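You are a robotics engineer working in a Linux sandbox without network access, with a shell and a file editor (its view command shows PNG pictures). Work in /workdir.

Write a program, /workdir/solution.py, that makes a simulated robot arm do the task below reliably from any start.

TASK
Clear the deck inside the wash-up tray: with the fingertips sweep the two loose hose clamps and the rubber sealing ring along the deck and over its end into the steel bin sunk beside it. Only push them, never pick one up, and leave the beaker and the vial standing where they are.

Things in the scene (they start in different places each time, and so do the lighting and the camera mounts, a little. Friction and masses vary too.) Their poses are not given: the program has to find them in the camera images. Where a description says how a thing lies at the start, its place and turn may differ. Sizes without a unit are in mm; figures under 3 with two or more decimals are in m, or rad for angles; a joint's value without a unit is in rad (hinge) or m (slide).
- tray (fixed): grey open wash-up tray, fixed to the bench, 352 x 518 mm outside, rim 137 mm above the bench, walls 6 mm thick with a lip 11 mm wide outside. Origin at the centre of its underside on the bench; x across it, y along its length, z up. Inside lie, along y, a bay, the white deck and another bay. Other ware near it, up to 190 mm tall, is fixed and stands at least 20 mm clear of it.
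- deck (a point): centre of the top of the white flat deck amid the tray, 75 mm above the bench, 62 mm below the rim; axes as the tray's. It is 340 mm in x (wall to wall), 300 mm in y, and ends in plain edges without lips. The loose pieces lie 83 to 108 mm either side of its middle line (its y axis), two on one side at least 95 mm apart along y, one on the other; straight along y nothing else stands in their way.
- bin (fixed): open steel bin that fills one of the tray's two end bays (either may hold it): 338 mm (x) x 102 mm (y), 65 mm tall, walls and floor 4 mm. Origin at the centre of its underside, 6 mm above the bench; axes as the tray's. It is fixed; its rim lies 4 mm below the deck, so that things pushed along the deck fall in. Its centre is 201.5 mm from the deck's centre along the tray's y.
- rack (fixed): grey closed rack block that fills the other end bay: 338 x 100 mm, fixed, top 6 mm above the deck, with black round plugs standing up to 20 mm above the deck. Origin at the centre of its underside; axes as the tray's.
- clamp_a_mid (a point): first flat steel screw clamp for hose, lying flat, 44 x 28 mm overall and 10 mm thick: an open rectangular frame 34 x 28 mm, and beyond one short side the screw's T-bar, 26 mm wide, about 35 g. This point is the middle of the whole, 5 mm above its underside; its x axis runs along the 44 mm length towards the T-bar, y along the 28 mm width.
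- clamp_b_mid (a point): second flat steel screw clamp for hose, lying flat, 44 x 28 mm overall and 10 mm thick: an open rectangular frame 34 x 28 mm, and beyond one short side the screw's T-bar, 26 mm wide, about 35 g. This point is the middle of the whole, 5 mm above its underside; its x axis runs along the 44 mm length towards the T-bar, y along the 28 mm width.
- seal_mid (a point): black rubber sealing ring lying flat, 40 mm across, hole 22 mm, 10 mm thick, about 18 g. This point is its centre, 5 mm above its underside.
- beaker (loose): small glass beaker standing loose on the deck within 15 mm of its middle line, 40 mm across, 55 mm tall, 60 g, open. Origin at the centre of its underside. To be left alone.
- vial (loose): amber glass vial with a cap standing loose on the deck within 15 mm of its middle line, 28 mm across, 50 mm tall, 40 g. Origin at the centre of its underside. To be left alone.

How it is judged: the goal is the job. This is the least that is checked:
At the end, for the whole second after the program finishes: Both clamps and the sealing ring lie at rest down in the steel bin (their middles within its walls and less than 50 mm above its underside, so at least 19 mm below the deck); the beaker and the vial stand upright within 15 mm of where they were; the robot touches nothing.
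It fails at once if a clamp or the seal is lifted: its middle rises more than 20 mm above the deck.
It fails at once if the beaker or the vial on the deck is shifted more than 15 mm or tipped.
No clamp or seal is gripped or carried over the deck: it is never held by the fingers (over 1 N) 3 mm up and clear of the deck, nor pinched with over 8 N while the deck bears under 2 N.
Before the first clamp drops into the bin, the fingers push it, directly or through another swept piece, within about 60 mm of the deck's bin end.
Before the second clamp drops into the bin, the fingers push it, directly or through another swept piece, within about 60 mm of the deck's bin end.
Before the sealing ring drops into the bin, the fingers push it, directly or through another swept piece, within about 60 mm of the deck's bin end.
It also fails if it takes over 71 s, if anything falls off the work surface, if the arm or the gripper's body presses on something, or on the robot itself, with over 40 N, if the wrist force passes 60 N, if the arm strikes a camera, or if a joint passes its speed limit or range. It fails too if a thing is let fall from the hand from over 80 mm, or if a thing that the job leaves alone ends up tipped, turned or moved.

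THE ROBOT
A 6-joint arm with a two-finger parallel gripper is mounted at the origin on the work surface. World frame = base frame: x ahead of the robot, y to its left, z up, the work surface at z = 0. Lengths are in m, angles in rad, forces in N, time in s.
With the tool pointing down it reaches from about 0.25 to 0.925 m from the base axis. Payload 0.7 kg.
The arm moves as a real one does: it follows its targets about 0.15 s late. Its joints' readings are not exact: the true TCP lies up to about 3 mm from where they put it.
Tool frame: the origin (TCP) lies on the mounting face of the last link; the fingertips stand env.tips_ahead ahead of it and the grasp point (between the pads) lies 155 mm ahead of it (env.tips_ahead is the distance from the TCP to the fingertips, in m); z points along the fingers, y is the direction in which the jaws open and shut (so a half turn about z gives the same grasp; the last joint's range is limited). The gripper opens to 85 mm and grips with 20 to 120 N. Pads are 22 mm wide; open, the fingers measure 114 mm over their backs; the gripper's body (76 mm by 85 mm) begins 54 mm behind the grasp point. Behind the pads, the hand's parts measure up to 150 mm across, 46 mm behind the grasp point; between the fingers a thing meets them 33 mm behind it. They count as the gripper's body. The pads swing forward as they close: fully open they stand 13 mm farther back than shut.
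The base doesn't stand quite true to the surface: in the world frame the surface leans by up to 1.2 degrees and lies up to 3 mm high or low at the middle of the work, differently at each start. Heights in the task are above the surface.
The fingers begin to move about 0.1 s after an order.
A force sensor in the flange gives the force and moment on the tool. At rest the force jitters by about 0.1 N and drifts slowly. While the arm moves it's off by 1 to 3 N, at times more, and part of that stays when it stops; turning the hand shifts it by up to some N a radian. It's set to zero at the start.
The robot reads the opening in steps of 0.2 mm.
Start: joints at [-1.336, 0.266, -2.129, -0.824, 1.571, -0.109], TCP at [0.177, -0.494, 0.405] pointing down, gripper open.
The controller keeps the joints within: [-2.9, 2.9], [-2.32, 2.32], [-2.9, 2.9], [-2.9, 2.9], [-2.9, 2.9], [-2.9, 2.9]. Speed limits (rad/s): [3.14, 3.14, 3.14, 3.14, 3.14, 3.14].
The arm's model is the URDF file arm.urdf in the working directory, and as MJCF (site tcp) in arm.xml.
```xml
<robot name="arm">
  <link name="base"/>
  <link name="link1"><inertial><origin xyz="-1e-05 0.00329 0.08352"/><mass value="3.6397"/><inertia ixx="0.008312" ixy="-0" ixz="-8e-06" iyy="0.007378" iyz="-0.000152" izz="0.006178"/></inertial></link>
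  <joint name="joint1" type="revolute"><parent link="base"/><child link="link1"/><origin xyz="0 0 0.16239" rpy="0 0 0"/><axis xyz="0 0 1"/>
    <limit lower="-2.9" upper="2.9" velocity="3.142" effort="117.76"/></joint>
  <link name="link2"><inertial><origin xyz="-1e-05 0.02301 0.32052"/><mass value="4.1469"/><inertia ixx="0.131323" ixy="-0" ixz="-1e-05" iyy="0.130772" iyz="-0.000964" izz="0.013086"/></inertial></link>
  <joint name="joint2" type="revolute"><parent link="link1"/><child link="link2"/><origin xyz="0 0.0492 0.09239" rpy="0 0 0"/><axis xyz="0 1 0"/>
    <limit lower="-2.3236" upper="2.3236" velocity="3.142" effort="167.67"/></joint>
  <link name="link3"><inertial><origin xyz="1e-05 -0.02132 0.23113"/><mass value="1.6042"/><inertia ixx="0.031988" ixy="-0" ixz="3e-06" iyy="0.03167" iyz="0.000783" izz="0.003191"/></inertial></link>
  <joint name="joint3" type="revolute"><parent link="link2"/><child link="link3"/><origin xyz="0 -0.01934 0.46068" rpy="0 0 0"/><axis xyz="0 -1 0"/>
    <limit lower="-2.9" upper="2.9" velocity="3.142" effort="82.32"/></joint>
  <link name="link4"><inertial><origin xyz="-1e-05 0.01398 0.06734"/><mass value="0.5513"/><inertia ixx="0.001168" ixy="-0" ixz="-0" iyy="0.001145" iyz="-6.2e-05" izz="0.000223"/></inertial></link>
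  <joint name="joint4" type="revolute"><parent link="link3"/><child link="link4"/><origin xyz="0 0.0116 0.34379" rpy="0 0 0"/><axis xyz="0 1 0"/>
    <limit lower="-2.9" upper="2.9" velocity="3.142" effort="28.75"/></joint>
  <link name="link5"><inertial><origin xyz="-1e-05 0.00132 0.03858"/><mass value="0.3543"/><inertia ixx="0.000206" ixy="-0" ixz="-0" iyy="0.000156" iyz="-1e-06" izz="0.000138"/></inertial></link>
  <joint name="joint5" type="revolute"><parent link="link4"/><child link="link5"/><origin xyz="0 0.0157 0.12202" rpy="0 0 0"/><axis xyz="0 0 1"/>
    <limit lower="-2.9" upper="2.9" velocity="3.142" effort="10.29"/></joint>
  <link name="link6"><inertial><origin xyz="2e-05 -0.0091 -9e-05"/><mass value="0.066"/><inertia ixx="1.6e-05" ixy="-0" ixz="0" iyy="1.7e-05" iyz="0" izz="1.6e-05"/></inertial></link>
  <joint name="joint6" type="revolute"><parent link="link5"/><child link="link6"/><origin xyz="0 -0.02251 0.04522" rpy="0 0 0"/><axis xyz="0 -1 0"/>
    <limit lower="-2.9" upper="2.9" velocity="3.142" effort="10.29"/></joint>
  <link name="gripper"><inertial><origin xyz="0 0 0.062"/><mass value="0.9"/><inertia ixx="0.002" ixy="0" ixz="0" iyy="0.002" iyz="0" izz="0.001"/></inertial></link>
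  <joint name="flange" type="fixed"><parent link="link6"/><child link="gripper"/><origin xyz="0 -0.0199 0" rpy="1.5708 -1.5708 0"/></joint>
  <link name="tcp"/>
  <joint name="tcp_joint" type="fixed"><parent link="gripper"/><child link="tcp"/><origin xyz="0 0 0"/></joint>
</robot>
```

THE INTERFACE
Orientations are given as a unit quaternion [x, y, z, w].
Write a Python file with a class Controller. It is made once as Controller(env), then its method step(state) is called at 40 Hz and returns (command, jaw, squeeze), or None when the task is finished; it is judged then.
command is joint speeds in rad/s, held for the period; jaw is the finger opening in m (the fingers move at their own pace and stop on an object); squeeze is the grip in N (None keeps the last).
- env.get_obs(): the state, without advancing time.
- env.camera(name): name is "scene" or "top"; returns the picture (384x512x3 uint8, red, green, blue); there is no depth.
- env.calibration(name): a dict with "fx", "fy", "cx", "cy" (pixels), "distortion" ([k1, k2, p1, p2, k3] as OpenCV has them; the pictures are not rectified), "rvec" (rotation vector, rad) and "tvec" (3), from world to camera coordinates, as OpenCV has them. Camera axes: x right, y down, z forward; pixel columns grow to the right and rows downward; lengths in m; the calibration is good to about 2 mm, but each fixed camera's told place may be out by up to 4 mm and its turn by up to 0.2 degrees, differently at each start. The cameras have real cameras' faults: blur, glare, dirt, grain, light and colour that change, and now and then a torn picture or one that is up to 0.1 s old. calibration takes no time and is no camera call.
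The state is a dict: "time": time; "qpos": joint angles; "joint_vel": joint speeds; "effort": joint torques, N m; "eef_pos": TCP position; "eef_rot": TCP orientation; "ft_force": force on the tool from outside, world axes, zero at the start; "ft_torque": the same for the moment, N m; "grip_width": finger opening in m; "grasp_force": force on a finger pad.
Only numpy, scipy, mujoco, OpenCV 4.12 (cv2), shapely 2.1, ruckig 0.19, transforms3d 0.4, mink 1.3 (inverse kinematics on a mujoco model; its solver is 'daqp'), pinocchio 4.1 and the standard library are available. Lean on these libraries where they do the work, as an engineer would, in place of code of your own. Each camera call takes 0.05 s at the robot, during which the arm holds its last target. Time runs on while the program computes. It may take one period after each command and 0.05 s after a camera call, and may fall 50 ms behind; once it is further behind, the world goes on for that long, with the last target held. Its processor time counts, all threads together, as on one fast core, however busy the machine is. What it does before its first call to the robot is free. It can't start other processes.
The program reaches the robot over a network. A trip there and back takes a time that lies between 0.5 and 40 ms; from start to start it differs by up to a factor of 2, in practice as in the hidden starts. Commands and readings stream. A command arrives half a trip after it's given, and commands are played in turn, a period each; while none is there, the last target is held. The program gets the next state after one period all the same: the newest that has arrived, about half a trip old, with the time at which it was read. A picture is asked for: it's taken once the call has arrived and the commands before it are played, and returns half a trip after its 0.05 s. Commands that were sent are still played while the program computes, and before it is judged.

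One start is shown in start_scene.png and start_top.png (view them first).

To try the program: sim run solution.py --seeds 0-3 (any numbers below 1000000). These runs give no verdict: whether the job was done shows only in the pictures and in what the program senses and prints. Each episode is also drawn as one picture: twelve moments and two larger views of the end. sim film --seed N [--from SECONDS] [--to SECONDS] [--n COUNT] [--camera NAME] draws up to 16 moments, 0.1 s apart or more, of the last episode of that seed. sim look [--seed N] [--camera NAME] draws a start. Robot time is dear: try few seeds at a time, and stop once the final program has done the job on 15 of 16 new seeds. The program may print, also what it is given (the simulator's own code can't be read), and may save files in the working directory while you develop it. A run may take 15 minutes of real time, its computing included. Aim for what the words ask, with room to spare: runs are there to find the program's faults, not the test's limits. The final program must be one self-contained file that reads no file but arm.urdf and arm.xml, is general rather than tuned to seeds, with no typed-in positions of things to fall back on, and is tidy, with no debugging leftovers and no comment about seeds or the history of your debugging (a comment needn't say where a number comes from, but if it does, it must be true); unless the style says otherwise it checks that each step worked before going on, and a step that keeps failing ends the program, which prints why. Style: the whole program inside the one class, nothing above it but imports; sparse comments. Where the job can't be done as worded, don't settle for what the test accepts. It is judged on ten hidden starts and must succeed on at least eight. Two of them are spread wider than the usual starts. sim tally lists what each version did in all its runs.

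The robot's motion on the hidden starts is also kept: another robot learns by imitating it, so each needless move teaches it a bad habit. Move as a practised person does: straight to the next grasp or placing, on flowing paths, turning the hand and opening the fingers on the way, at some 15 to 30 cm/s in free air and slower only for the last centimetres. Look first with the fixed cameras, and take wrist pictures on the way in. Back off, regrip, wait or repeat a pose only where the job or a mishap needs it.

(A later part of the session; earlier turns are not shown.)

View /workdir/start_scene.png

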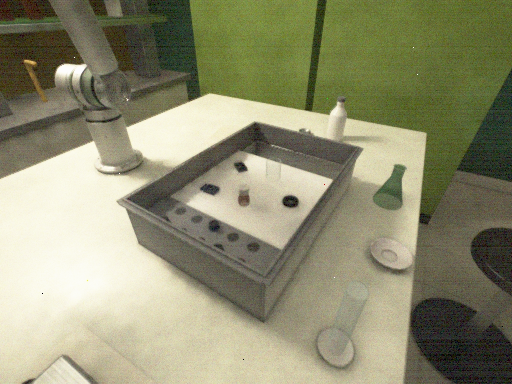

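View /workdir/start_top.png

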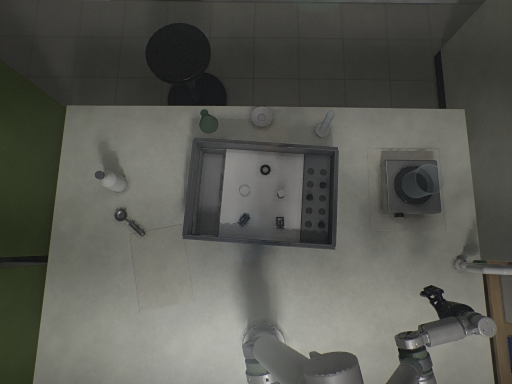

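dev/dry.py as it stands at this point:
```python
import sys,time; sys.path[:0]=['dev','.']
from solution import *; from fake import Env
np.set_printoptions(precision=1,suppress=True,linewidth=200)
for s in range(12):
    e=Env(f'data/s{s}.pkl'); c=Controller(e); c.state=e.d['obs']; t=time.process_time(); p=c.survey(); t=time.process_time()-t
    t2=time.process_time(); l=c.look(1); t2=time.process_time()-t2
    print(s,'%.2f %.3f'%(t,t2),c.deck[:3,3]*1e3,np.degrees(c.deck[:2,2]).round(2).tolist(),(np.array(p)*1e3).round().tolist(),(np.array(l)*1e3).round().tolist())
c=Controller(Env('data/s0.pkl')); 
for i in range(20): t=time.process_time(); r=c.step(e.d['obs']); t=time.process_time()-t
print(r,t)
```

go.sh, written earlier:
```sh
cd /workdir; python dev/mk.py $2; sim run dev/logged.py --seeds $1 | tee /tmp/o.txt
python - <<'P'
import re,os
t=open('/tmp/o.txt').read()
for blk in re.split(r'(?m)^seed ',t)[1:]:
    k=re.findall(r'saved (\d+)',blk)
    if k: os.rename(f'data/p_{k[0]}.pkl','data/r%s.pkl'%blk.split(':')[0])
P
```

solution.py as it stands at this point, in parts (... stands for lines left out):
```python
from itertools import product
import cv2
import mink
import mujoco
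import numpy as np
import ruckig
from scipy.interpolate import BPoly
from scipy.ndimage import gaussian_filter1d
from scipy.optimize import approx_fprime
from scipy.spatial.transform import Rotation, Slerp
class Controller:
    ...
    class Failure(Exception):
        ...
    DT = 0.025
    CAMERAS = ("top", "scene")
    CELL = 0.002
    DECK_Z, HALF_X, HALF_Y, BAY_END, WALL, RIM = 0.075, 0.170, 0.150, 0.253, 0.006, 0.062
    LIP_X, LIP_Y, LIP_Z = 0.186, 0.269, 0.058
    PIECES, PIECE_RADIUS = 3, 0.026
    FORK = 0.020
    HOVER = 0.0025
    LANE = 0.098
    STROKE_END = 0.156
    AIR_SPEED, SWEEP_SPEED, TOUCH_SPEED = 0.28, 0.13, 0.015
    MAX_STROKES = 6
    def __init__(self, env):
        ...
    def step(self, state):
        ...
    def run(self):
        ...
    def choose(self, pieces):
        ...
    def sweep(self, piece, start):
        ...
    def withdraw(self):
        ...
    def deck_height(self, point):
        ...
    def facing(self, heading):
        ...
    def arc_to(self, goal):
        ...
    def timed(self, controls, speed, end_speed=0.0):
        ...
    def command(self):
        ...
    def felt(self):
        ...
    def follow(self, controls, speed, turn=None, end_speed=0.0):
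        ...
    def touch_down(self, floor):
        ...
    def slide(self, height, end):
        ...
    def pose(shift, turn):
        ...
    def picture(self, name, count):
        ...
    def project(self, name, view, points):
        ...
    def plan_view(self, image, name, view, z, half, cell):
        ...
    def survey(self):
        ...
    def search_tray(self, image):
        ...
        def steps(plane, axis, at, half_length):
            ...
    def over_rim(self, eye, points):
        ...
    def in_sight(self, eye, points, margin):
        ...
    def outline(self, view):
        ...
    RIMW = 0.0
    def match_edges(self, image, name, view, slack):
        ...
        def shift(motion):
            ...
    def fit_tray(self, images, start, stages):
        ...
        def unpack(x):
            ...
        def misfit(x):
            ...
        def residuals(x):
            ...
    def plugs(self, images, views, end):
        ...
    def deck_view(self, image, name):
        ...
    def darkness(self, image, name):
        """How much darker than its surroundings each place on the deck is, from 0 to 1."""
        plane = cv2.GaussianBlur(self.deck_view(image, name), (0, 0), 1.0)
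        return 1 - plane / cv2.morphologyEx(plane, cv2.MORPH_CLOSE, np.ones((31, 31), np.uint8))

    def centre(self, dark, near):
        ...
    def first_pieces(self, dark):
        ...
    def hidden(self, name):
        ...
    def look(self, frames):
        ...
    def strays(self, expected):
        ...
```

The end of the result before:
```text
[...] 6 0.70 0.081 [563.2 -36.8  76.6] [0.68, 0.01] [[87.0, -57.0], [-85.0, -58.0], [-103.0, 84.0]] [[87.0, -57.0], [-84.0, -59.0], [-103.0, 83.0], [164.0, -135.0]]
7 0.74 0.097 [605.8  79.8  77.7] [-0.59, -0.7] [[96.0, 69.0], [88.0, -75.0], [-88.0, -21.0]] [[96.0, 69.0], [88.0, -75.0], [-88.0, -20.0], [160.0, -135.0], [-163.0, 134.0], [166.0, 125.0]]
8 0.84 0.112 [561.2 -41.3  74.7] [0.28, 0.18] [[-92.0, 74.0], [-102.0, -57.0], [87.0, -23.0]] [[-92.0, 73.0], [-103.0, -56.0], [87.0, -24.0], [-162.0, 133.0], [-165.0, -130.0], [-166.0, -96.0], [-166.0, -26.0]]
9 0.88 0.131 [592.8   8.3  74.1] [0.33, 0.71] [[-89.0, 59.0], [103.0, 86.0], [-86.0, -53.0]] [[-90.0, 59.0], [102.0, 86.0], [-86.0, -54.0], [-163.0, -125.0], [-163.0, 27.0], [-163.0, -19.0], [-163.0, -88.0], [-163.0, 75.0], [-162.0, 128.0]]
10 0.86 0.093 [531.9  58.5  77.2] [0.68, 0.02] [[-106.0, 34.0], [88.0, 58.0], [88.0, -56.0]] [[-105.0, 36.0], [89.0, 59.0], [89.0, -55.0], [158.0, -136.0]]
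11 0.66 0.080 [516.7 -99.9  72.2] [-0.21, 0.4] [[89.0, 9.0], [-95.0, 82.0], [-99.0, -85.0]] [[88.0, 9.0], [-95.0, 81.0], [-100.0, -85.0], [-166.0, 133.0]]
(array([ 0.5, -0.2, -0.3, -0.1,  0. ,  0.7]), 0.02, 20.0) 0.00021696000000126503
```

```bash
cd /workdir; python - <<'E'
s=open('solution.py').read()
s=s.replace('''        return 1 - plane / cv2.morphologyEx(plane, cv2.MORPH_CLOSE, np.ones((31, 31), np.uint8))
''','''        ground = cv2.morphologyEx(np.pad(plane, 31), cv2.MORPH_CLOSE, np.ones((31, 31), np.uint8))
        return 1 - plane / ground[31:-31, 31:-31]
''')
open('solution.py','w').write(s)
E
OMP_NUM_THREADS=1 OPENBLAS_NUM_THREADS=1 python dev/dry.py; bash dev/go.sh 0; ls pics
```

```text
0 0.25 0.017 [555.  -97.3  78.3] [0.02, 0.07] [[94.0, -61.0], [106.0, 62.0], [-87.0, -30.0]] [[95.0, -60.0], [106.0, 64.0], [-87.0, -28.0]]
1 0.26 0.016 [515.  110.4  74. ] [0.84, 0.47] [[-91.0, 3.0], [96.0, -58.0], [88.0, 79.0]] [[-90.0, 4.0], [97.0, -57.0], [87.0, 81.0]]
2 0.24 0.018 [593.5 -19.8  75.8] [-0.07, -0.65] [[92.0, 73.0], [91.0, -64.0], [-97.0, -70.0]] [[91.0, 74.0], [90.0, -64.0], [-97.0, -68.0]]
3 0.24 0.018 [ 589.2 -101.2   75.4] [-0.69, 0.43] [[90.0, -77.0], [93.0, 60.0], [-107.0, 36.0]] [[92.0, -76.0], [94.0, 62.0], [-105.0, 37.0]]
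4 0.24 0.019 [547.8 115.4  76.1] [0.9, 0.43] [[-107.0, -28.0], [88.0, 51.0], [84.0, -57.0]] [[-106.0, -28.0], [88.0, 52.0], [85.0, -56.0]]
5 0.25 0.018 [519.7  85.6  75. ] [-0.16, -0.49] [[-84.0, -55.0], [-95.0, 76.0], [89.0, 67.0]] [[-83.0, -56.0], [-96.0, 76.0], [89.0, 66.0]]
6 0.28 0.019 [563.2 -36.8  76.6] [0.68, 0.01] [[87.0, -57.0], [-85.0, -58.0], [-103.0, 84.0]] [[87.0, -57.0], [-84.0, -59.0], [-103.0, 83.0]]
7 0.25 0.018 [605.8  79.8  77.7] [-0.59, -0.7] [[96.0, 69.0], [88.0, -75.0], [-88.0, -21.0]] [[96.0, 69.0], [88.0, -75.0], [-88.0, -20.0]]
8 0.24 0.018 [561.2 -41.3  74.7] [0.28, 0.18] [[-92.0, 74.0], [-102.0, -57.0], [87.0, -23.0]] [[-92.0, 73.0], [-103.0, -56.0], [87.0, -24.0]]
9 0.27 0.018 [592.8   8.3  74.1] [0.33, 0.71] [[-89.0, 59.0], [103.0, 86.0], [-86.0, -53.0]] [[-90.0, 59.0], [102.0, 86.0], [-86.0, -54.0]]
10 0.26 0.018 [531.9  58.5  77.2] [0.68, 0.02] [[-106.0, 34.0], [88.0, 58.0], [88.0, -56.0]] [[-105.0, 36.0], [89.0, 59.0], [89.0, -55.0]]
11 0.23 0.018 [516.7 -99.9  72.2] [-0.21, 0.4] [[89.0, 9.0], [-95.0, 82.0], [-99.0, -85.0]] [[88.0, 9.0], [-95.0, 81.0], [-100.0, -85.0]]
(array([ 0.5, -0.2, -0.3, -0.1,  0. ,  0.7]), 0.02, 20.0) 0.00024053000000012759
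seed 0: ran (17.37 s, 0.23 s of it while the program computed)
  peaks (forces smoothed over 0.04 s; joint_speed as a share of its limit): {'wrist_N': 25.79, 'joint_speed': 0.32}
  printed:
    deck [555.  -97.2  78.3] yaw 176.0 tilt [0.03 0.07] pieces [[94.0, -61.0], [106.0, 62.0], [-87.0, -30.0]]
    t 5.4 look [[95.0, -60.0], [-87.0, -28.0]]
    t 9.8 look [[-87.0, -28.0]]
    t 15.8 look []
    The deck is clear.
    touches [[106.0, 12.2, -2.7], [93.6, -110.5, -1.3], [-88.0, -80.3, -2.6]] saved 27874
seed 0 drawn, picture: /workdir/pics/film_13_0.png
1 run
film_13_0.png
look_1.png
o3.png
o8.png
v.png
```

View /workdir/pics/film_13_0.png

```bash
cd /workdir; cat > dev/log.py <<'E'
import pickle,sys,numpy as np
np.set_printoptions(precision=1,suppress=True,linewidth=200,threshold=100000)
L=np.array(pickle.load(open(f'data/r{sys.argv[1]}.pkl','rb'))['log'])
a,b,k=float(sys.argv[2]),float(sys.argv[3]),int(sys.argv[4])
for r in L[(L[:,0]>a)&(L[:,0]<b)][::k]: print('%.3f'%r[0],'cmd %6.1f %6.1f %6.1f  act %6.1f %6.1f %6.2f  F %5.1f %5.1f %5.1f  w %.1f g %.1f'%(*r[1:7]*1e3,*r[7:10],r[10]*1e3,r[11]))
E
python dev/log.py 0 0 2.7 6; python dev/log.py 0 2.7 4.3 1; python dev/log.py 0 4.3 16 4
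```

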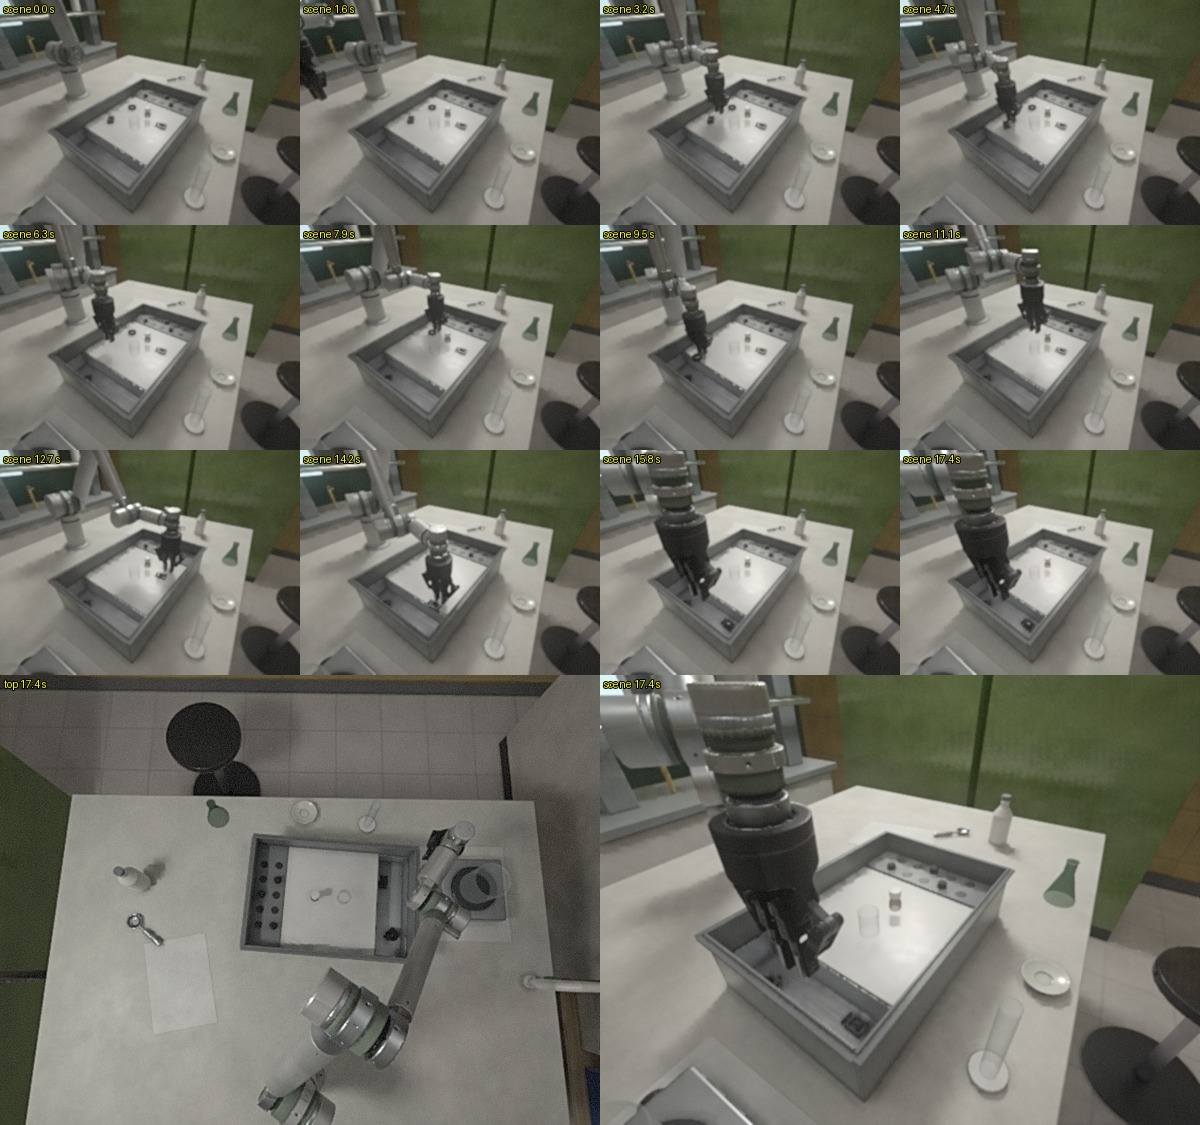

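```text
0.608 cmd  349.5  422.3  151.8  act  349.6  422.4 151.79  F  -0.2  -0.1   0.3  w 85.5 g 0.0
0.758 cmd  345.7  415.9  151.8  act  349.6  422.4 151.79  F   0.0  -0.2   0.2  w 77.6 g 0.0
0.908 cmd  333.2  394.7  151.8  act  347.3  418.1 152.30  F   0.6   1.3  -0.6  w 56.6 g 0.0
1.058 cmd  313.2  361.0  151.8  act  335.7  398.8 152.11  F   0.8   0.2  -0.2  w 33.5 g 0.0
1.208 cmd  291.9  325.2  151.7  act  316.8  367.9 152.33  F  -0.7  -0.6  -0.5  w 20.1 g 0.0
1.358 cmd  270.6  289.3  151.5  act  295.7  332.8 152.48  F  -0.0  -1.4  -1.1  w 19.9 g 0.0
1.508 cmd  249.3  253.5  151.2  act  274.3  297.0 152.39  F  -1.6  -0.2  -0.6  w 19.9 g 0.0
1.658 cmd  228.0  217.6  150.5  act  252.9  261.2 152.11  F  -1.7   0.5   0.6  w 19.9 g 0.0
1.808 cmd  206.7  181.8  149.4  act  231.6  225.3 151.55  F  -1.3   0.1  -0.9  w 19.9 g 0.0
1.958 cmd  185.5  145.9  147.4  act  210.2  189.5 150.55  F  -3.2   1.9  -0.3  w 19.9 g 0.0
2.108 cmd  164.3  110.2  143.9  act  188.9  153.7 149.80  F  -2.5   0.8  -0.0  w 19.9 g 0.0
2.258 cmd  143.3   74.8  137.3  act  168.0  117.7 148.27  F  -3.5   0.8   1.1  w 19.9 g 0.0
2.408 cmd  123.4   41.3  122.9  act  149.3   81.1 140.41  F  -3.7   1.2  -0.3  w 19.9 g 0.0
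2.558 cmd  109.9   18.7   91.6  act  129.1   47.9 127.75  F  -2.9   0.8   1.0  w 19.9 g 0.0
2.708 cmd  106.4   12.7   51.5  act  110.4   24.7 103.18  F  -3.6  -0.1   0.2  w 19.9 g 0.0
2.733 cmd  106.3   12.5   45.3  act  108.8   22.2  97.17  F  -4.4  -0.2  -0.6  w 19.9 g 0.0
2.758 cmd  106.2   12.4   39.6  act  107.6   20.1  90.84  F  -4.6  -0.9  -0.5  w 19.9 g 0.0
2.783 cmd  106.1   12.3   34.4  act  106.6   18.3  84.31  F  -5.1   0.4  -1.2  w 19.9 g 0.0
2.808 cmd  106.1   12.2   29.7  act  105.9   16.9  77.70  F  -3.9   0.7  -0.0  w 19.9 g 0.0
2.833 cmd  106.1   12.2   25.5  act  105.3   15.8  71.10  F  -3.9  -0.1   0.3  w 19.9 g 0.0
2.858 cmd  106.1   12.2   21.8  act  104.9   14.9  64.61  F  -3.5   1.3   0.4  w 19.9 g 0.0
2.883 cmd  106.1   12.2   18.5  act  104.6   14.2  58.33  F  -3.8   1.8   0.2  w 19.9 g 0.0
2.908 cmd  106.1   12.2   15.8  act  104.5   13.7  52.31  F  -4.1   1.6  -0.4  w 19.9 g 0.0
2.933 cmd  106.0   12.2   13.5  act  104.4   13.3  46.65  F  -3.8   0.4  -0.1  w 19.9 g 0.0
2.958 cmd  106.0   12.2   11.8  act  104.4   13.1  41.38  F  -3.2   0.8   0.2  w 19.9 g 0.0
2.983 cmd  106.0   12.2   10.5  act  104.5   12.9  36.55  F  -3.5   1.7   0.0  w 19.9 g 0.0
3.008 cmd  106.0   12.2    9.5  act  104.5   12.7  32.19  F  -2.4   2.2  -0.1  w 19.9 g 0.0
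3.033 cmd  106.0   12.2    8.9  act  104.6   12.6  28.29  F  -4.0   1.7   0.4  w 19.9 g 0.0
3.058 cmd  106.0   12.2    8.4  act  104.7   12.5  24.88  F  -3.8   1.0   0.1  w 19.9 g 0.0
3.083 cmd  106.0   12.2    8.0  act  104.7   12.5  21.96  F  -4.0   0.3  -0.1  w 19.9 g 0.0
3.108 cmd  106.0   12.2    7.6  act  104.8   12.4  19.51  F  -4.0   0.1  -0.4  w 19.9 g 0.0
3.133 cmd  106.0   12.2    7.3  act  104.8   12.4  17.51  F  -3.2   1.1  -0.6  w 19.9 g 0.0
3.158 cmd  106.0   12.2    6.9  act  104.9   12.4  15.90  F  -3.1   1.3  -0.8  w 19.9 g 0.0
3.183 cmd  106.0   12.2    6.5  act  104.8   12.5  14.61  F  -3.3   1.4  -0.4  w 19.9 g 0.0
3.208 cmd  106.0   12.2    6.1  act  104.8   12.5  13.54  F  -3.2   1.5  -0.1  w 19.9 g 0.0
3.233 cmd  106.0   12.2    5.8  act  104.8   12.5  12.65  F  -3.5   1.5  -0.3  w 19.9 g 0.0
3.258 cmd  106.0   12.2    5.4  act  104.8   12.5  11.86  F  -3.6   0.9   0.4  w 19.9 g 0.0
3.283 cmd  106.0   12.2    5.0  act  104.7   12.5  11.15  F  -3.3   1.2   0.4  w 19.9 g 0.0
3.308 cmd  106.0   12.2    4.6  act  104.8   12.5  10.50  F  -3.6   1.3   0.0  w 19.9 g 0.0
3.333 cmd  106.0   12.2    4.3  act  104.8   12.5   9.88  F  -3.4   1.2   0.1  w 19.9 g 0.0
3.358 cmd  106.0   12.2    3.9  act  104.8   12.5   9.27  F  -3.2   1.5   0.1  w 19.9 g 0.0
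3.383 cmd  106.0   12.2    3.5  act  104.9   12.5   8.68  F  -3.2   1.2   0.0  w 19.9 g 0.0
3.408 cmd  106.0   12.2    3.1  act  104.9   12.5   8.10  F  -2.8   1.4   0.4  w 19.9 g 0.0
3.433 cmd  106.0   12.2    2.8  act  105.0   12.4   7.52  F  -3.2   1.1   0.5  w 19.9 g 0.0
3.458 cmd  106.0   12.2    2.4  act  105.0   12.4   6.96  F  -3.1   0.9   0.6  w 19.9 g 0.0
3.483 cmd  106.0   12.2    2.0  act  105.1   12.4   6.41  F  -3.1   0.7   0.4  w 19.9 g 0.0
3.508 cmd  106.0   12.2    1.6  act  105.2   12.4   5.87  F  -3.4   0.8  -0.0  w 19.9 g 0.0
3.533 cmd  106.0   12.2    1.3  act  105.2   12.4   5.34  F  -3.5   0.6   0.0  w 19.9 g 0.0
3.558 cmd  106.0   12.2    0.9  act  105.3   12.4   4.83  F  -3.3   1.3   0.3  w 19.9 g 0.0
3.583 cmd  106.0   12.2    0.5  act  105.3   12.3   4.33  F  -3.3   1.2   0.3  w 19.9 g 0.0
3.608 cmd  106.0   12.2    0.1  act  105.4   12.3   3.84  F  -3.0   0.9  -0.4  w 19.9 g 0.0
3.633 cmd  106.0   12.2   -0.2  act  105.4   12.3   3.37  F  -2.9   1.3  -0.5  w 19.9 g 0.0
3.658 cmd  106.0   12.2   -0.6  act  105.4   12.3   2.90  F  -3.2   1.3  -0.1  w 19.9 g 0.0
3.683 cmd  106.0   12.2   -1.0  act  105.5   12.3   2.45  F  -3.3   1.0   0.3  w 19.9 g 0.0
3.708 cmd  106.0   12.2   -1.4  act  105.5   12.3   2.01  F  -3.3   1.3  -0.0  w 19.9 g 0.0
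3.733 cmd  106.0   12.2   -1.7  act  105.5   12.3   1.58  F  -3.4   1.0  -0.0  w 19.9 g 0.0
3.758 cmd  106.0   12.2   -2.1  act  105.5   12.3   1.15  F  -3.4   1.1   0.2  w 19.9 g 0.0
3.783 cmd  106.0   12.2   -2.5  act  105.5   12.3   0.74  F  -3.4   1.5   0.3  w 19.9 g 0.0
3.808 cmd  106.0   12.2   -2.9  act  105.6   12.3   0.33  F  -3.3   1.3  -0.3  w 19.9 g 0.0
3.833 cmd  106.0   12.2   -3.2  act  105.6   12.3  -0.08  F  -3.4   1.4   0.4  w 19.9 g 0.0
3.858 cmd  106.0   12.2   -3.6  act  105.6   12.3  -0.48  F  -3.4   1.3   0.4  w 19.9 g 0.0
3.883 cmd  106.0   12.2   -4.0  act  105.6   12.3  -0.88  F  -3.5   1.3   0.2  w 19.9 g 0.0
3.908 cmd  106.0   12.2   -4.4  act  105.6   12.3  -1.27  F  -3.7   0.9  -0.1  w 19.9 g 0.0
3.933 cmd  106.0   12.2   -4.7  act  105.6   12.3  -1.66  F  -3.0   1.0  -0.3  w 19.9 g 0.0
3.958 cmd  106.0   12.2   -5.1  act  105.6   12.3  -2.05  F  -3.3   1.1   0.3  w 19.9 g 0.0
3.983 cmd  106.0   12.2   -5.5  act  105.6   12.3  -2.44  F  -3.2   1.1   0.5  w 19.9 g 0.0
4.008 cmd  106.0   12.2   -3.5  act  105.5   12.3  -2.71  F   1.0  -0.6  11.7  w 20.1 g 6.0
4.033 cmd  106.0   12.3   -1.5  act  105.4   12.3  -2.76  F   8.4  -2.5  23.2  w 20.1 g 11.5
4.058 cmd  106.0   12.6   -0.2  act  105.4   12.3  -2.76  F   7.9  -2.4  24.6  w 20.1 g 12.1
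4.083 cmd  106.0   13.1   -0.2  act  105.5   12.3  -2.74  F   6.5  -1.7  21.9  w 20.1 g 10.8
4.108 cmd  106.0   14.0   -0.2  act  105.5   12.3  -2.73  F   5.4  -1.8  20.9  w 20.1 g 10.3
4.133 cmd  105.9   15.4   -0.2  act  105.5   12.3  -2.73  F   5.0  -1.2  20.3  w 20.1 g 9.9
4.158 cmd  105.8   17.2   -0.2  act  105.5   12.3  -2.69  F   1.2   0.2  14.1  w 20.1 g 6.9
4.183 cmd  105.7   19.5   -0.2  act  105.7   12.3  -2.65  F  -4.9   1.8   6.8  w 19.9 g 3.4
4.208 cmd  105.5   22.1   -0.2  act  105.9   12.2  -2.63  F  -6.5   2.0   3.9  w 19.9 g 1.8
4.233 cmd  105.4   25.0   -0.2  act  106.2   12.1  -2.65  F  -7.0   2.2   4.1  w 19.9 g 1.9
4.258 cmd  105.2   28.1   -0.2  act  106.4   12.1  -2.66  F  -7.6   0.0   4.6  w 19.9 g 2.1
4.283 cmd  105.1   31.3   -0.2  act  106.7   12.4  -2.70  F  -6.2  -3.9   5.9  w 19.9 g 3.0
4.308 cmd  104.9   34.5   -0.2  act  106.8   12.9  -2.73  F  -5.2  -7.2   7.6  w 19.9 g 4.0
4.408 cmd  104.3   47.3   -0.2  act  106.9   19.7  -2.83  F  -2.6  -8.9   8.9  w 19.9 g 4.4
4.508 cmd  103.7   60.1   -0.2  act  106.8   31.7  -2.89  F  -3.5  -0.1   0.4  w 19.9 g 0.5
4.608 cmd  103.0   72.9   -0.2  act  105.8   45.9  -2.47  F  -3.1   0.3  -0.1  w 19.9 g 0.0
4.708 cmd  102.4   85.7   -0.2  act  104.2   60.6  -1.54  F  -3.1   1.5   0.4  w 19.9 g 0.0
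4.808 cmd  101.7   98.5   -0.2  act  103.0   74.8  -0.63  F  -3.1   1.5  -0.3  w 19.9 g 0.0
4.908 cmd  101.1  111.3   -0.2  act  101.9   88.4   0.37  F  -4.2   0.9  -0.1  w 19.9 g 0.0
5.008 cmd  100.5  124.0   -0.2  act  100.9  101.7   1.47  F  -4.0   1.2  -0.2  w 19.9 g 0.0
5.108 cmd   99.8  136.8   -0.2  act  100.0  114.8   1.89  F  -2.4   1.0  -0.6  w 19.9 g 0.0
5.208 cmd   99.2  148.7   -0.2  act   99.5  127.5   1.38  F  -3.6   1.5  -0.6  w 19.9 g 0.0
5.308 cmd   98.9  155.0   -0.2  act   99.1  139.9   0.86  F  -3.9   1.5  -1.1  w 19.9 g 0.0
5.408 cmd   98.9  156.0   -0.2  act   98.7  149.9   0.55  F  -3.0   0.6  -0.7  w 19.9 g 0.0
5.625 cmd   98.9  156.0    0.7  act   98.6  155.9   0.23  F  -3.2   0.5  -0.1  w 19.9 g 0.0
5.725 cmd   98.8  154.1    6.9  act   98.7  155.9   0.08  F  -3.7   1.0   0.3  w 19.9 g 0.0
5.825 cmd   98.6  144.0   16.6  act   99.9  155.1   0.03  F  -3.5   1.1  -1.1  w 19.9 g 0.0
5.925 cmd   98.2  124.1   25.4  act   99.4  153.2   7.46  F  -3.6   2.1   0.1  w 19.9 g 0.0
6.025 cmd   97.7   98.0   31.7  act   96.7  141.9  19.01  F  -3.5   2.0   0.9  w 19.9 g 0.0
6.125 cmd   97.2   70.7   35.5  act   95.9  120.3  27.79  F  -3.1   1.5   0.2  w 19.9 g 0.0
6.225 cmd   96.6   43.2   37.5  act   94.9   94.6  33.82  F  -2.5   3.1   0.3  w 19.9 g 0.0
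6.325 cmd   96.1   15.6   38.0  act   94.3   67.3  37.24  F  -2.4   2.5   1.5  w 19.9 g 0.0
6.425 cmd   95.6  -12.0   37.1  act   94.4   39.5  38.34  F  -2.1   1.7  -1.1  w 19.9 g 0.0
6.525 cmd   95.0  -39.4   34.5  act   93.8   11.8  38.58  F  -2.6   2.8  -0.3  w 19.9 g 0.0
6.625 cmd   94.5  -66.5   29.8  act   92.9  -15.7  38.21  F  -2.7   1.6   0.1  w 19.9 g 0.0
6.725 cmd   94.0  -90.0   22.4  act   91.4  -43.0  37.46  F  -4.2   1.7   1.2  w 19.9 g 0.0
6.825 cmd   93.7 -104.8   13.2  act   90.6  -69.0  32.64  F  -4.5   1.3   0.5  w 19.9 g 0.0
6.925 cmd   93.6 -110.0    5.0  act   90.2  -90.0  25.00  F  -2.4   0.2   1.1  w 19.9 g 0.0
7.025 cmd   93.6 -110.5    1.7  act   90.4 -102.7  15.90  F  -3.7   1.1   0.1  w 19.9 g 0.0
7.125 cmd   93.6 -110.5    0.2  act   91.7 -107.8   7.60  F  -3.0   0.8   0.6  w 19.9 g 0.0
7.225 cmd   93.6 -110.5   -1.3  act   92.5 -109.2   3.22  F  -3.5   0.8   0.1  w 19.9 g 0.0
7.325 cmd   93.6 -110.5   -2.8  act   92.6 -109.6   1.03  F  -3.9   1.0   0.3  w 19.9 g 0.0
7.425 cmd   93.6 -110.5   -4.3  act   92.8 -109.9  -0.72  F  -3.2   1.1   0.0  w 19.9 g 0.0
7.525 cmd   93.6 -110.1    1.2  act   92.6 -110.0  -1.32  F   8.9   3.6  26.0  w 20.1 g 12.9
7.625 cmd   93.7 -105.3    1.2  act   92.7 -110.0  -1.24  F   1.4   3.2  13.8  w 20.1 g 7.1
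7.725 cmd   93.9  -94.1    1.2  act   93.8 -109.9  -1.17  F  -4.1  -0.5   1.3  w 19.9 g 0.7
7.825 cmd   94.1  -81.1    1.1  act   93.8 -104.4  -0.80  F  -3.7  -0.3  -0.4  w 19.9 g 0.0
7.925 cmd   94.3  -68.1    1.1  act   93.8  -92.7  -0.14  F  -3.1  -1.4   0.7  w 19.9 g 0.1
8.025 cmd   94.5  -55.1    1.1  act   94.2  -79.1   0.22  F  -3.3   0.6  -0.8  w 19.9 g 0.0
8.125 cmd   94.7  -42.2    1.0  act   94.5  -65.4   0.45  F  -2.7   0.6   0.3  w 19.9 g 0.0
8.225 cmd   95.0  -29.2    1.0  act   94.5  -52.0   0.83  F  -3.0   0.4   0.6  w 19.9 g 0.0
8.325 cmd   95.2  -16.2    1.0  act   94.7  -38.9   1.01  F  -3.6   2.2   0.5  w 19.9 g 0.0
8.425 cmd   95.4   -3.2    0.9  act   95.4  -26.0   0.99  F  -3.4   1.0   0.3  w 19.9 g 0.0
8.525 cmd   95.6    9.8    0.9  act   96.5  -13.3   0.98  F  -3.1  -0.1  -0.6  w 19.9 g 0.0
8.625 cmd   95.8   22.7    0.9  act   96.7   -0.4   1.28  F  -3.4   1.9  -0.8  w 19.9 g 0.0
8.725 cmd   96.0   35.7    0.8  act   96.0   12.8   1.76  F  -4.3   0.5   0.4  w 19.9 g 0.0
8.825 cmd   96.2   48.7    0.8  act   95.6   26.0   2.26  F  -3.3   0.3  -1.3  w 19.9 g 0.0
8.925 cmd   96.5   61.7    0.8  act   95.4   39.1   2.78  F  -2.8   0.9   0.6  w 19.9 g 0.0
9.025 cmd   96.7   74.6    0.7  act   95.3   52.2   3.14  F  -3.3   1.0   0.7  w 19.9 g 0.0
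9.125 cmd   96.9   87.6    0.7  act   95.6   65.1   2.57  F  -3.6   0.5   0.9  w 19.9 g 0.1
9.225 cmd   97.1  100.6    0.6  act   96.0   78.0   1.94  F  -2.9   0.8  -0.6  w 19.9 g 0.1
9.325 cmd   97.3  113.6    0.6  act   96.3   91.0   1.51  F  -3.8   0.1   0.2  w 19.9 g 0.2
9.425 cmd   97.5  126.6    0.6  act   96.6  103.9   1.25  F  -3.3   0.2   1.2  w 19.9 g 0.2
9.525 cmd   97.7  139.5    0.5  act   96.9  116.9   1.11  F  -3.5   0.2  -0.2  w 19.9 g 0.2
9.625 cmd   97.9  150.7    0.5  act   97.1  129.8   1.01  F  -4.7   0.4   0.7  w 19.9 g 0.1
9.725 cmd   98.0  155.6    0.5  act   97.3  142.3   0.94  F  -3.1   1.1  -0.8  w 19.9 g 0.0
9.825 cmd   98.0  156.0    0.5  act   97.5  151.3   0.92  F  -3.9   1.2  -0.2  w 19.9 g 0.0
10.050 cmd   98.0  156.0    2.4  act   97.7  155.9   0.88  F  -3.2   1.0  -0.1  w 19.9 g 0.0
10.150 cmd   97.6  155.4   10.9  act   97.9  155.7   0.55  F  -3.5   0.5   0.0  w 19.9 g 0.0
10.250 cmd   95.0  152.2   26.7  act   99.0  155.1   1.91  F  -2.5   0.9  -1.0  w 19.9 g 0.0
10.350 cmd   87.4  142.5   47.1  act   98.5  155.3  12.25  F  -3.0   2.6  -1.6  w 19.9 g 0.0
10.450 cmd   74.7  126.3   65.4  act   94.6  151.9  28.94  F  -2.3   1.1  -1.4  w 19.9 g 0.0
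10.550 cmd   59.5  107.1   78.5  act   85.2  141.6  48.37  F  -3.6   2.0   0.6  w 19.9 g 0.0
10.650 cmd   43.2   86.4   87.3  act   71.8  125.9  65.45  F  -3.8   2.4   1.1  w 19.9 g 0.0
10.750 cmd   26.3   65.0   92.6  act   56.5  106.9  77.96  F  -2.8   2.8   1.2  w 19.9 g 0.0
10.850 cmd    9.2   43.2   94.9  act   40.1   86.3  86.28  F  -2.5   2.5  -0.8  w 19.9 g 0.0
10.950 cmd   -8.0   21.4   94.3  act   23.0   65.1  93.39  F  -4.3   2.2   0.1  w 19.9 g 0.0
11.050 cmd  -25.0   -0.3   90.8  act    5.3   43.6  97.13  F  -4.7   1.0   0.5  w 19.9 g 0.0
11.150 cmd  -41.7  -21.5   84.0  act  -11.9   21.9  96.26  F  -2.3   1.3  -0.5  w 19.9 g 0.0
11.250 cmd  -57.6  -41.6   73.3  act  -29.0    0.5  92.19  F  -3.3   0.9   0.7  w 19.9 g 0.0
11.350 cmd  -71.8  -59.7   57.7  act  -45.7  -20.3  84.71  F  -2.7   1.6   1.0  w 19.9 g 0.0
11.450 cmd  -82.1  -72.8   37.7  act  -60.3  -39.9  72.31  F  -3.2   1.9  -1.0  w 19.9 g 0.0
11.550 cmd  -86.7  -78.7   19.3  act  -73.6  -56.6  55.92  F  -3.5   0.8   0.3  w 19.9 g 0.0
11.650 cmd  -87.9  -80.1    7.5  act  -82.1  -67.9  36.59  F  -4.3   0.8   1.2  w 19.9 g 0.0
11.750 cmd  -88.0  -80.3    2.9  act  -85.6  -73.4  19.70  F  -3.9   2.1  -0.1  w 19.9 g 0.0
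11.850 cmd  -88.0  -80.3    1.2  act  -87.1  -75.7   9.24  F  -3.1   1.7   0.1  w 19.9 g 0.0
11.950 cmd  -88.0  -80.3   -0.3  act  -87.9  -77.3   4.67  F  -4.2   1.4  -0.4  w 19.9 g 0.0
12.050 cmd  -88.0  -80.3   -1.8  act  -88.4  -78.5   2.72  F  -3.1   1.2  -0.2  w 19.9 g 0.0
12.150 cmd  -88.0  -80.3   -3.3  act  -88.7  -79.3   1.09  F  -3.8   1.3   0.2  w 19.9 g 0.0
12.250 cmd  -88.0  -80.3   -4.8  act  -88.9  -79.8  -0.62  F  -3.4   0.7   0.3  w 19.9 g 0.0
12.350 cmd  -88.0  -80.3   -6.3  act  -89.1  -80.1  -2.28  F  -3.5   0.8   0.2  w 19.9 g 0.0
12.450 cmd  -88.0  -79.3   -0.1  act  -89.4  -80.1  -2.59  F  11.2   2.0  18.2  w 20.1 g 8.9
12.550 cmd  -88.3  -72.7   -0.0  act  -89.3  -80.1  -2.56  F   7.7   2.0  13.9  w 20.1 g 6.6
12.650 cmd  -88.8  -60.7   -0.0  act  -89.1  -80.1  -2.52  F  -2.5  -1.6   5.6  w 20.1 g 2.5
12.750 cmd  -89.4  -47.8   -0.0  act  -89.2  -75.5  -2.59  F  -2.4  -3.7   4.9  w 19.9 g 2.0
12.850 cmd  -89.9  -34.9    0.0  act  -89.0  -63.0  -2.71  F  -2.6  -0.2   0.9  w 19.9 g 0.4
12.950 cmd  -90.5  -21.9    0.0  act  -89.2  -47.4  -2.30  F  -3.2   1.6   0.3  w 19.9 g 0.0
13.050 cmd  -91.0   -9.0    0.1  act  -90.1  -32.7  -1.16  F  -3.6   1.1   0.1  w 19.9 g 0.0
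13.150 cmd  -91.6    3.9    0.1  act  -90.9  -19.0  -0.23  F  -4.1   1.0  -0.4  w 19.9 g 0.0
13.250 cmd  -92.1   16.8    0.1  act  -91.7   -5.8   0.81  F  -3.3   0.4  -0.3  w 19.9 g 0.0
13.350 cmd  -92.7   29.8    0.1  act  -92.5    7.3   2.06  F  -4.0   0.6   0.2  w 19.9 g 0.0
13.450 cmd  -93.2   42.7    0.1  act  -93.5   20.3   3.51  F  -2.9  -0.4   1.0  w 19.9 g 0.1
13.550 cmd  -93.8   55.6    0.2  act  -94.2   33.2   4.08  F  -3.1   0.0   0.1  w 19.9 g 0.1
13.650 cmd  -94.3   68.6    0.2  act  -94.9   46.1   3.53  F  -2.8  -0.1   2.8  w 19.9 g 1.4
13.750 cmd  -94.8   81.5    0.2  act  -95.7   59.0   3.20  F  -3.1  -0.9   5.8  w 19.9 g 2.4
13.850 cmd  -95.4   94.4    0.2  act  -96.3   71.9   3.00  F  -2.8  -0.7   6.4  w 19.9 g 2.6
13.950 cmd  -95.9  107.3    0.2  act  -96.7   84.8   2.86  F  -2.0  -0.4   5.9  w 19.9 g 2.4
14.050 cmd  -96.5  120.3    0.3  act  -97.1   97.7   2.71  F  -2.8  -1.1   5.0  w 19.9 g 2.2
14.150 cmd  -97.0  133.2    0.3  act  -97.5  110.7   2.52  F  -3.0  -1.7   5.2  w 19.9 g 2.3
14.250 cmd  -97.6  145.8    0.3  act  -97.9  123.6   2.36  F  -3.6  -0.3   4.9  w 19.9 g 2.2
14.350 cmd  -97.9  154.1    0.3  act  -98.3  136.5   2.21  F  -3.5  -0.0   5.5  w 19.9 g 2.2
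14.450 cmd  -98.0  156.0    0.3  act  -97.4  147.5   0.51  F  -3.1   1.1  -0.6  w 19.9 g 0.0
14.550 cmd  -98.0  156.0    0.7  act  -97.4  153.9  -0.03  F  -3.3   1.1  -0.2  w 19.9 g 0.0
14.650 cmd  -98.0  156.0    5.4  act  -97.8  155.7   0.29  F  -3.2   1.1  -0.1  w 19.9 g 0.0
14.750 cmd  -98.0  156.5   17.8  act  -97.4  155.6  -0.01  F  -3.4   1.1  -0.5  w 19.9 g 0.0
14.850 cmd  -98.0  158.7   37.8  act  -96.4  155.3   4.31  F  -2.8   1.1  -2.0  w 19.9 g 0.0
14.950 cmd  -98.0  164.7   63.4  act  -97.1  156.5  19.71  F  -2.8   1.2  -1.3  w 19.9 g 0.0
15.050 cmd  -98.0  175.6   88.7  act  -97.7  160.0  41.54  F  -2.8   1.5   0.1  w 19.9 g 0.0
15.150 cmd  -98.0  192.0  111.0  act  -98.3  167.3  66.71  F  -2.1  -0.4  -0.6  w 19.9 g 0.0
15.250 cmd  -98.0  212.8  128.1  act  -98.8  179.6  91.42  F  -3.6  -0.4  -0.3  w 19.9 g 0.0
15.350 cmd  -98.0  232.4  138.2  act  -99.1  196.9 112.71  F  -3.8   1.3  -0.7  w 19.9 g 0.0
15.450 cmd  -98.0  245.8  143.0  act  -99.1  216.7 128.31  F  -4.0   0.0   1.1  w 19.9 g 0.0
15.550 cmd  -98.0  252.1  144.8  act  -98.7  234.1 137.80  F  -3.2   2.3  -0.5  w 19.9 g 0.0
15.650 cmd  -98.0  253.0  145.0  act  -98.4  245.9 144.21  F  -4.3   2.3  -0.3  w 19.9 g 0.0
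15.750 cmd  -98.0  253.0  145.0  act  -98.3  251.2 147.15  F  -4.0   1.3  -0.2  w 19.9 g 0.0
```

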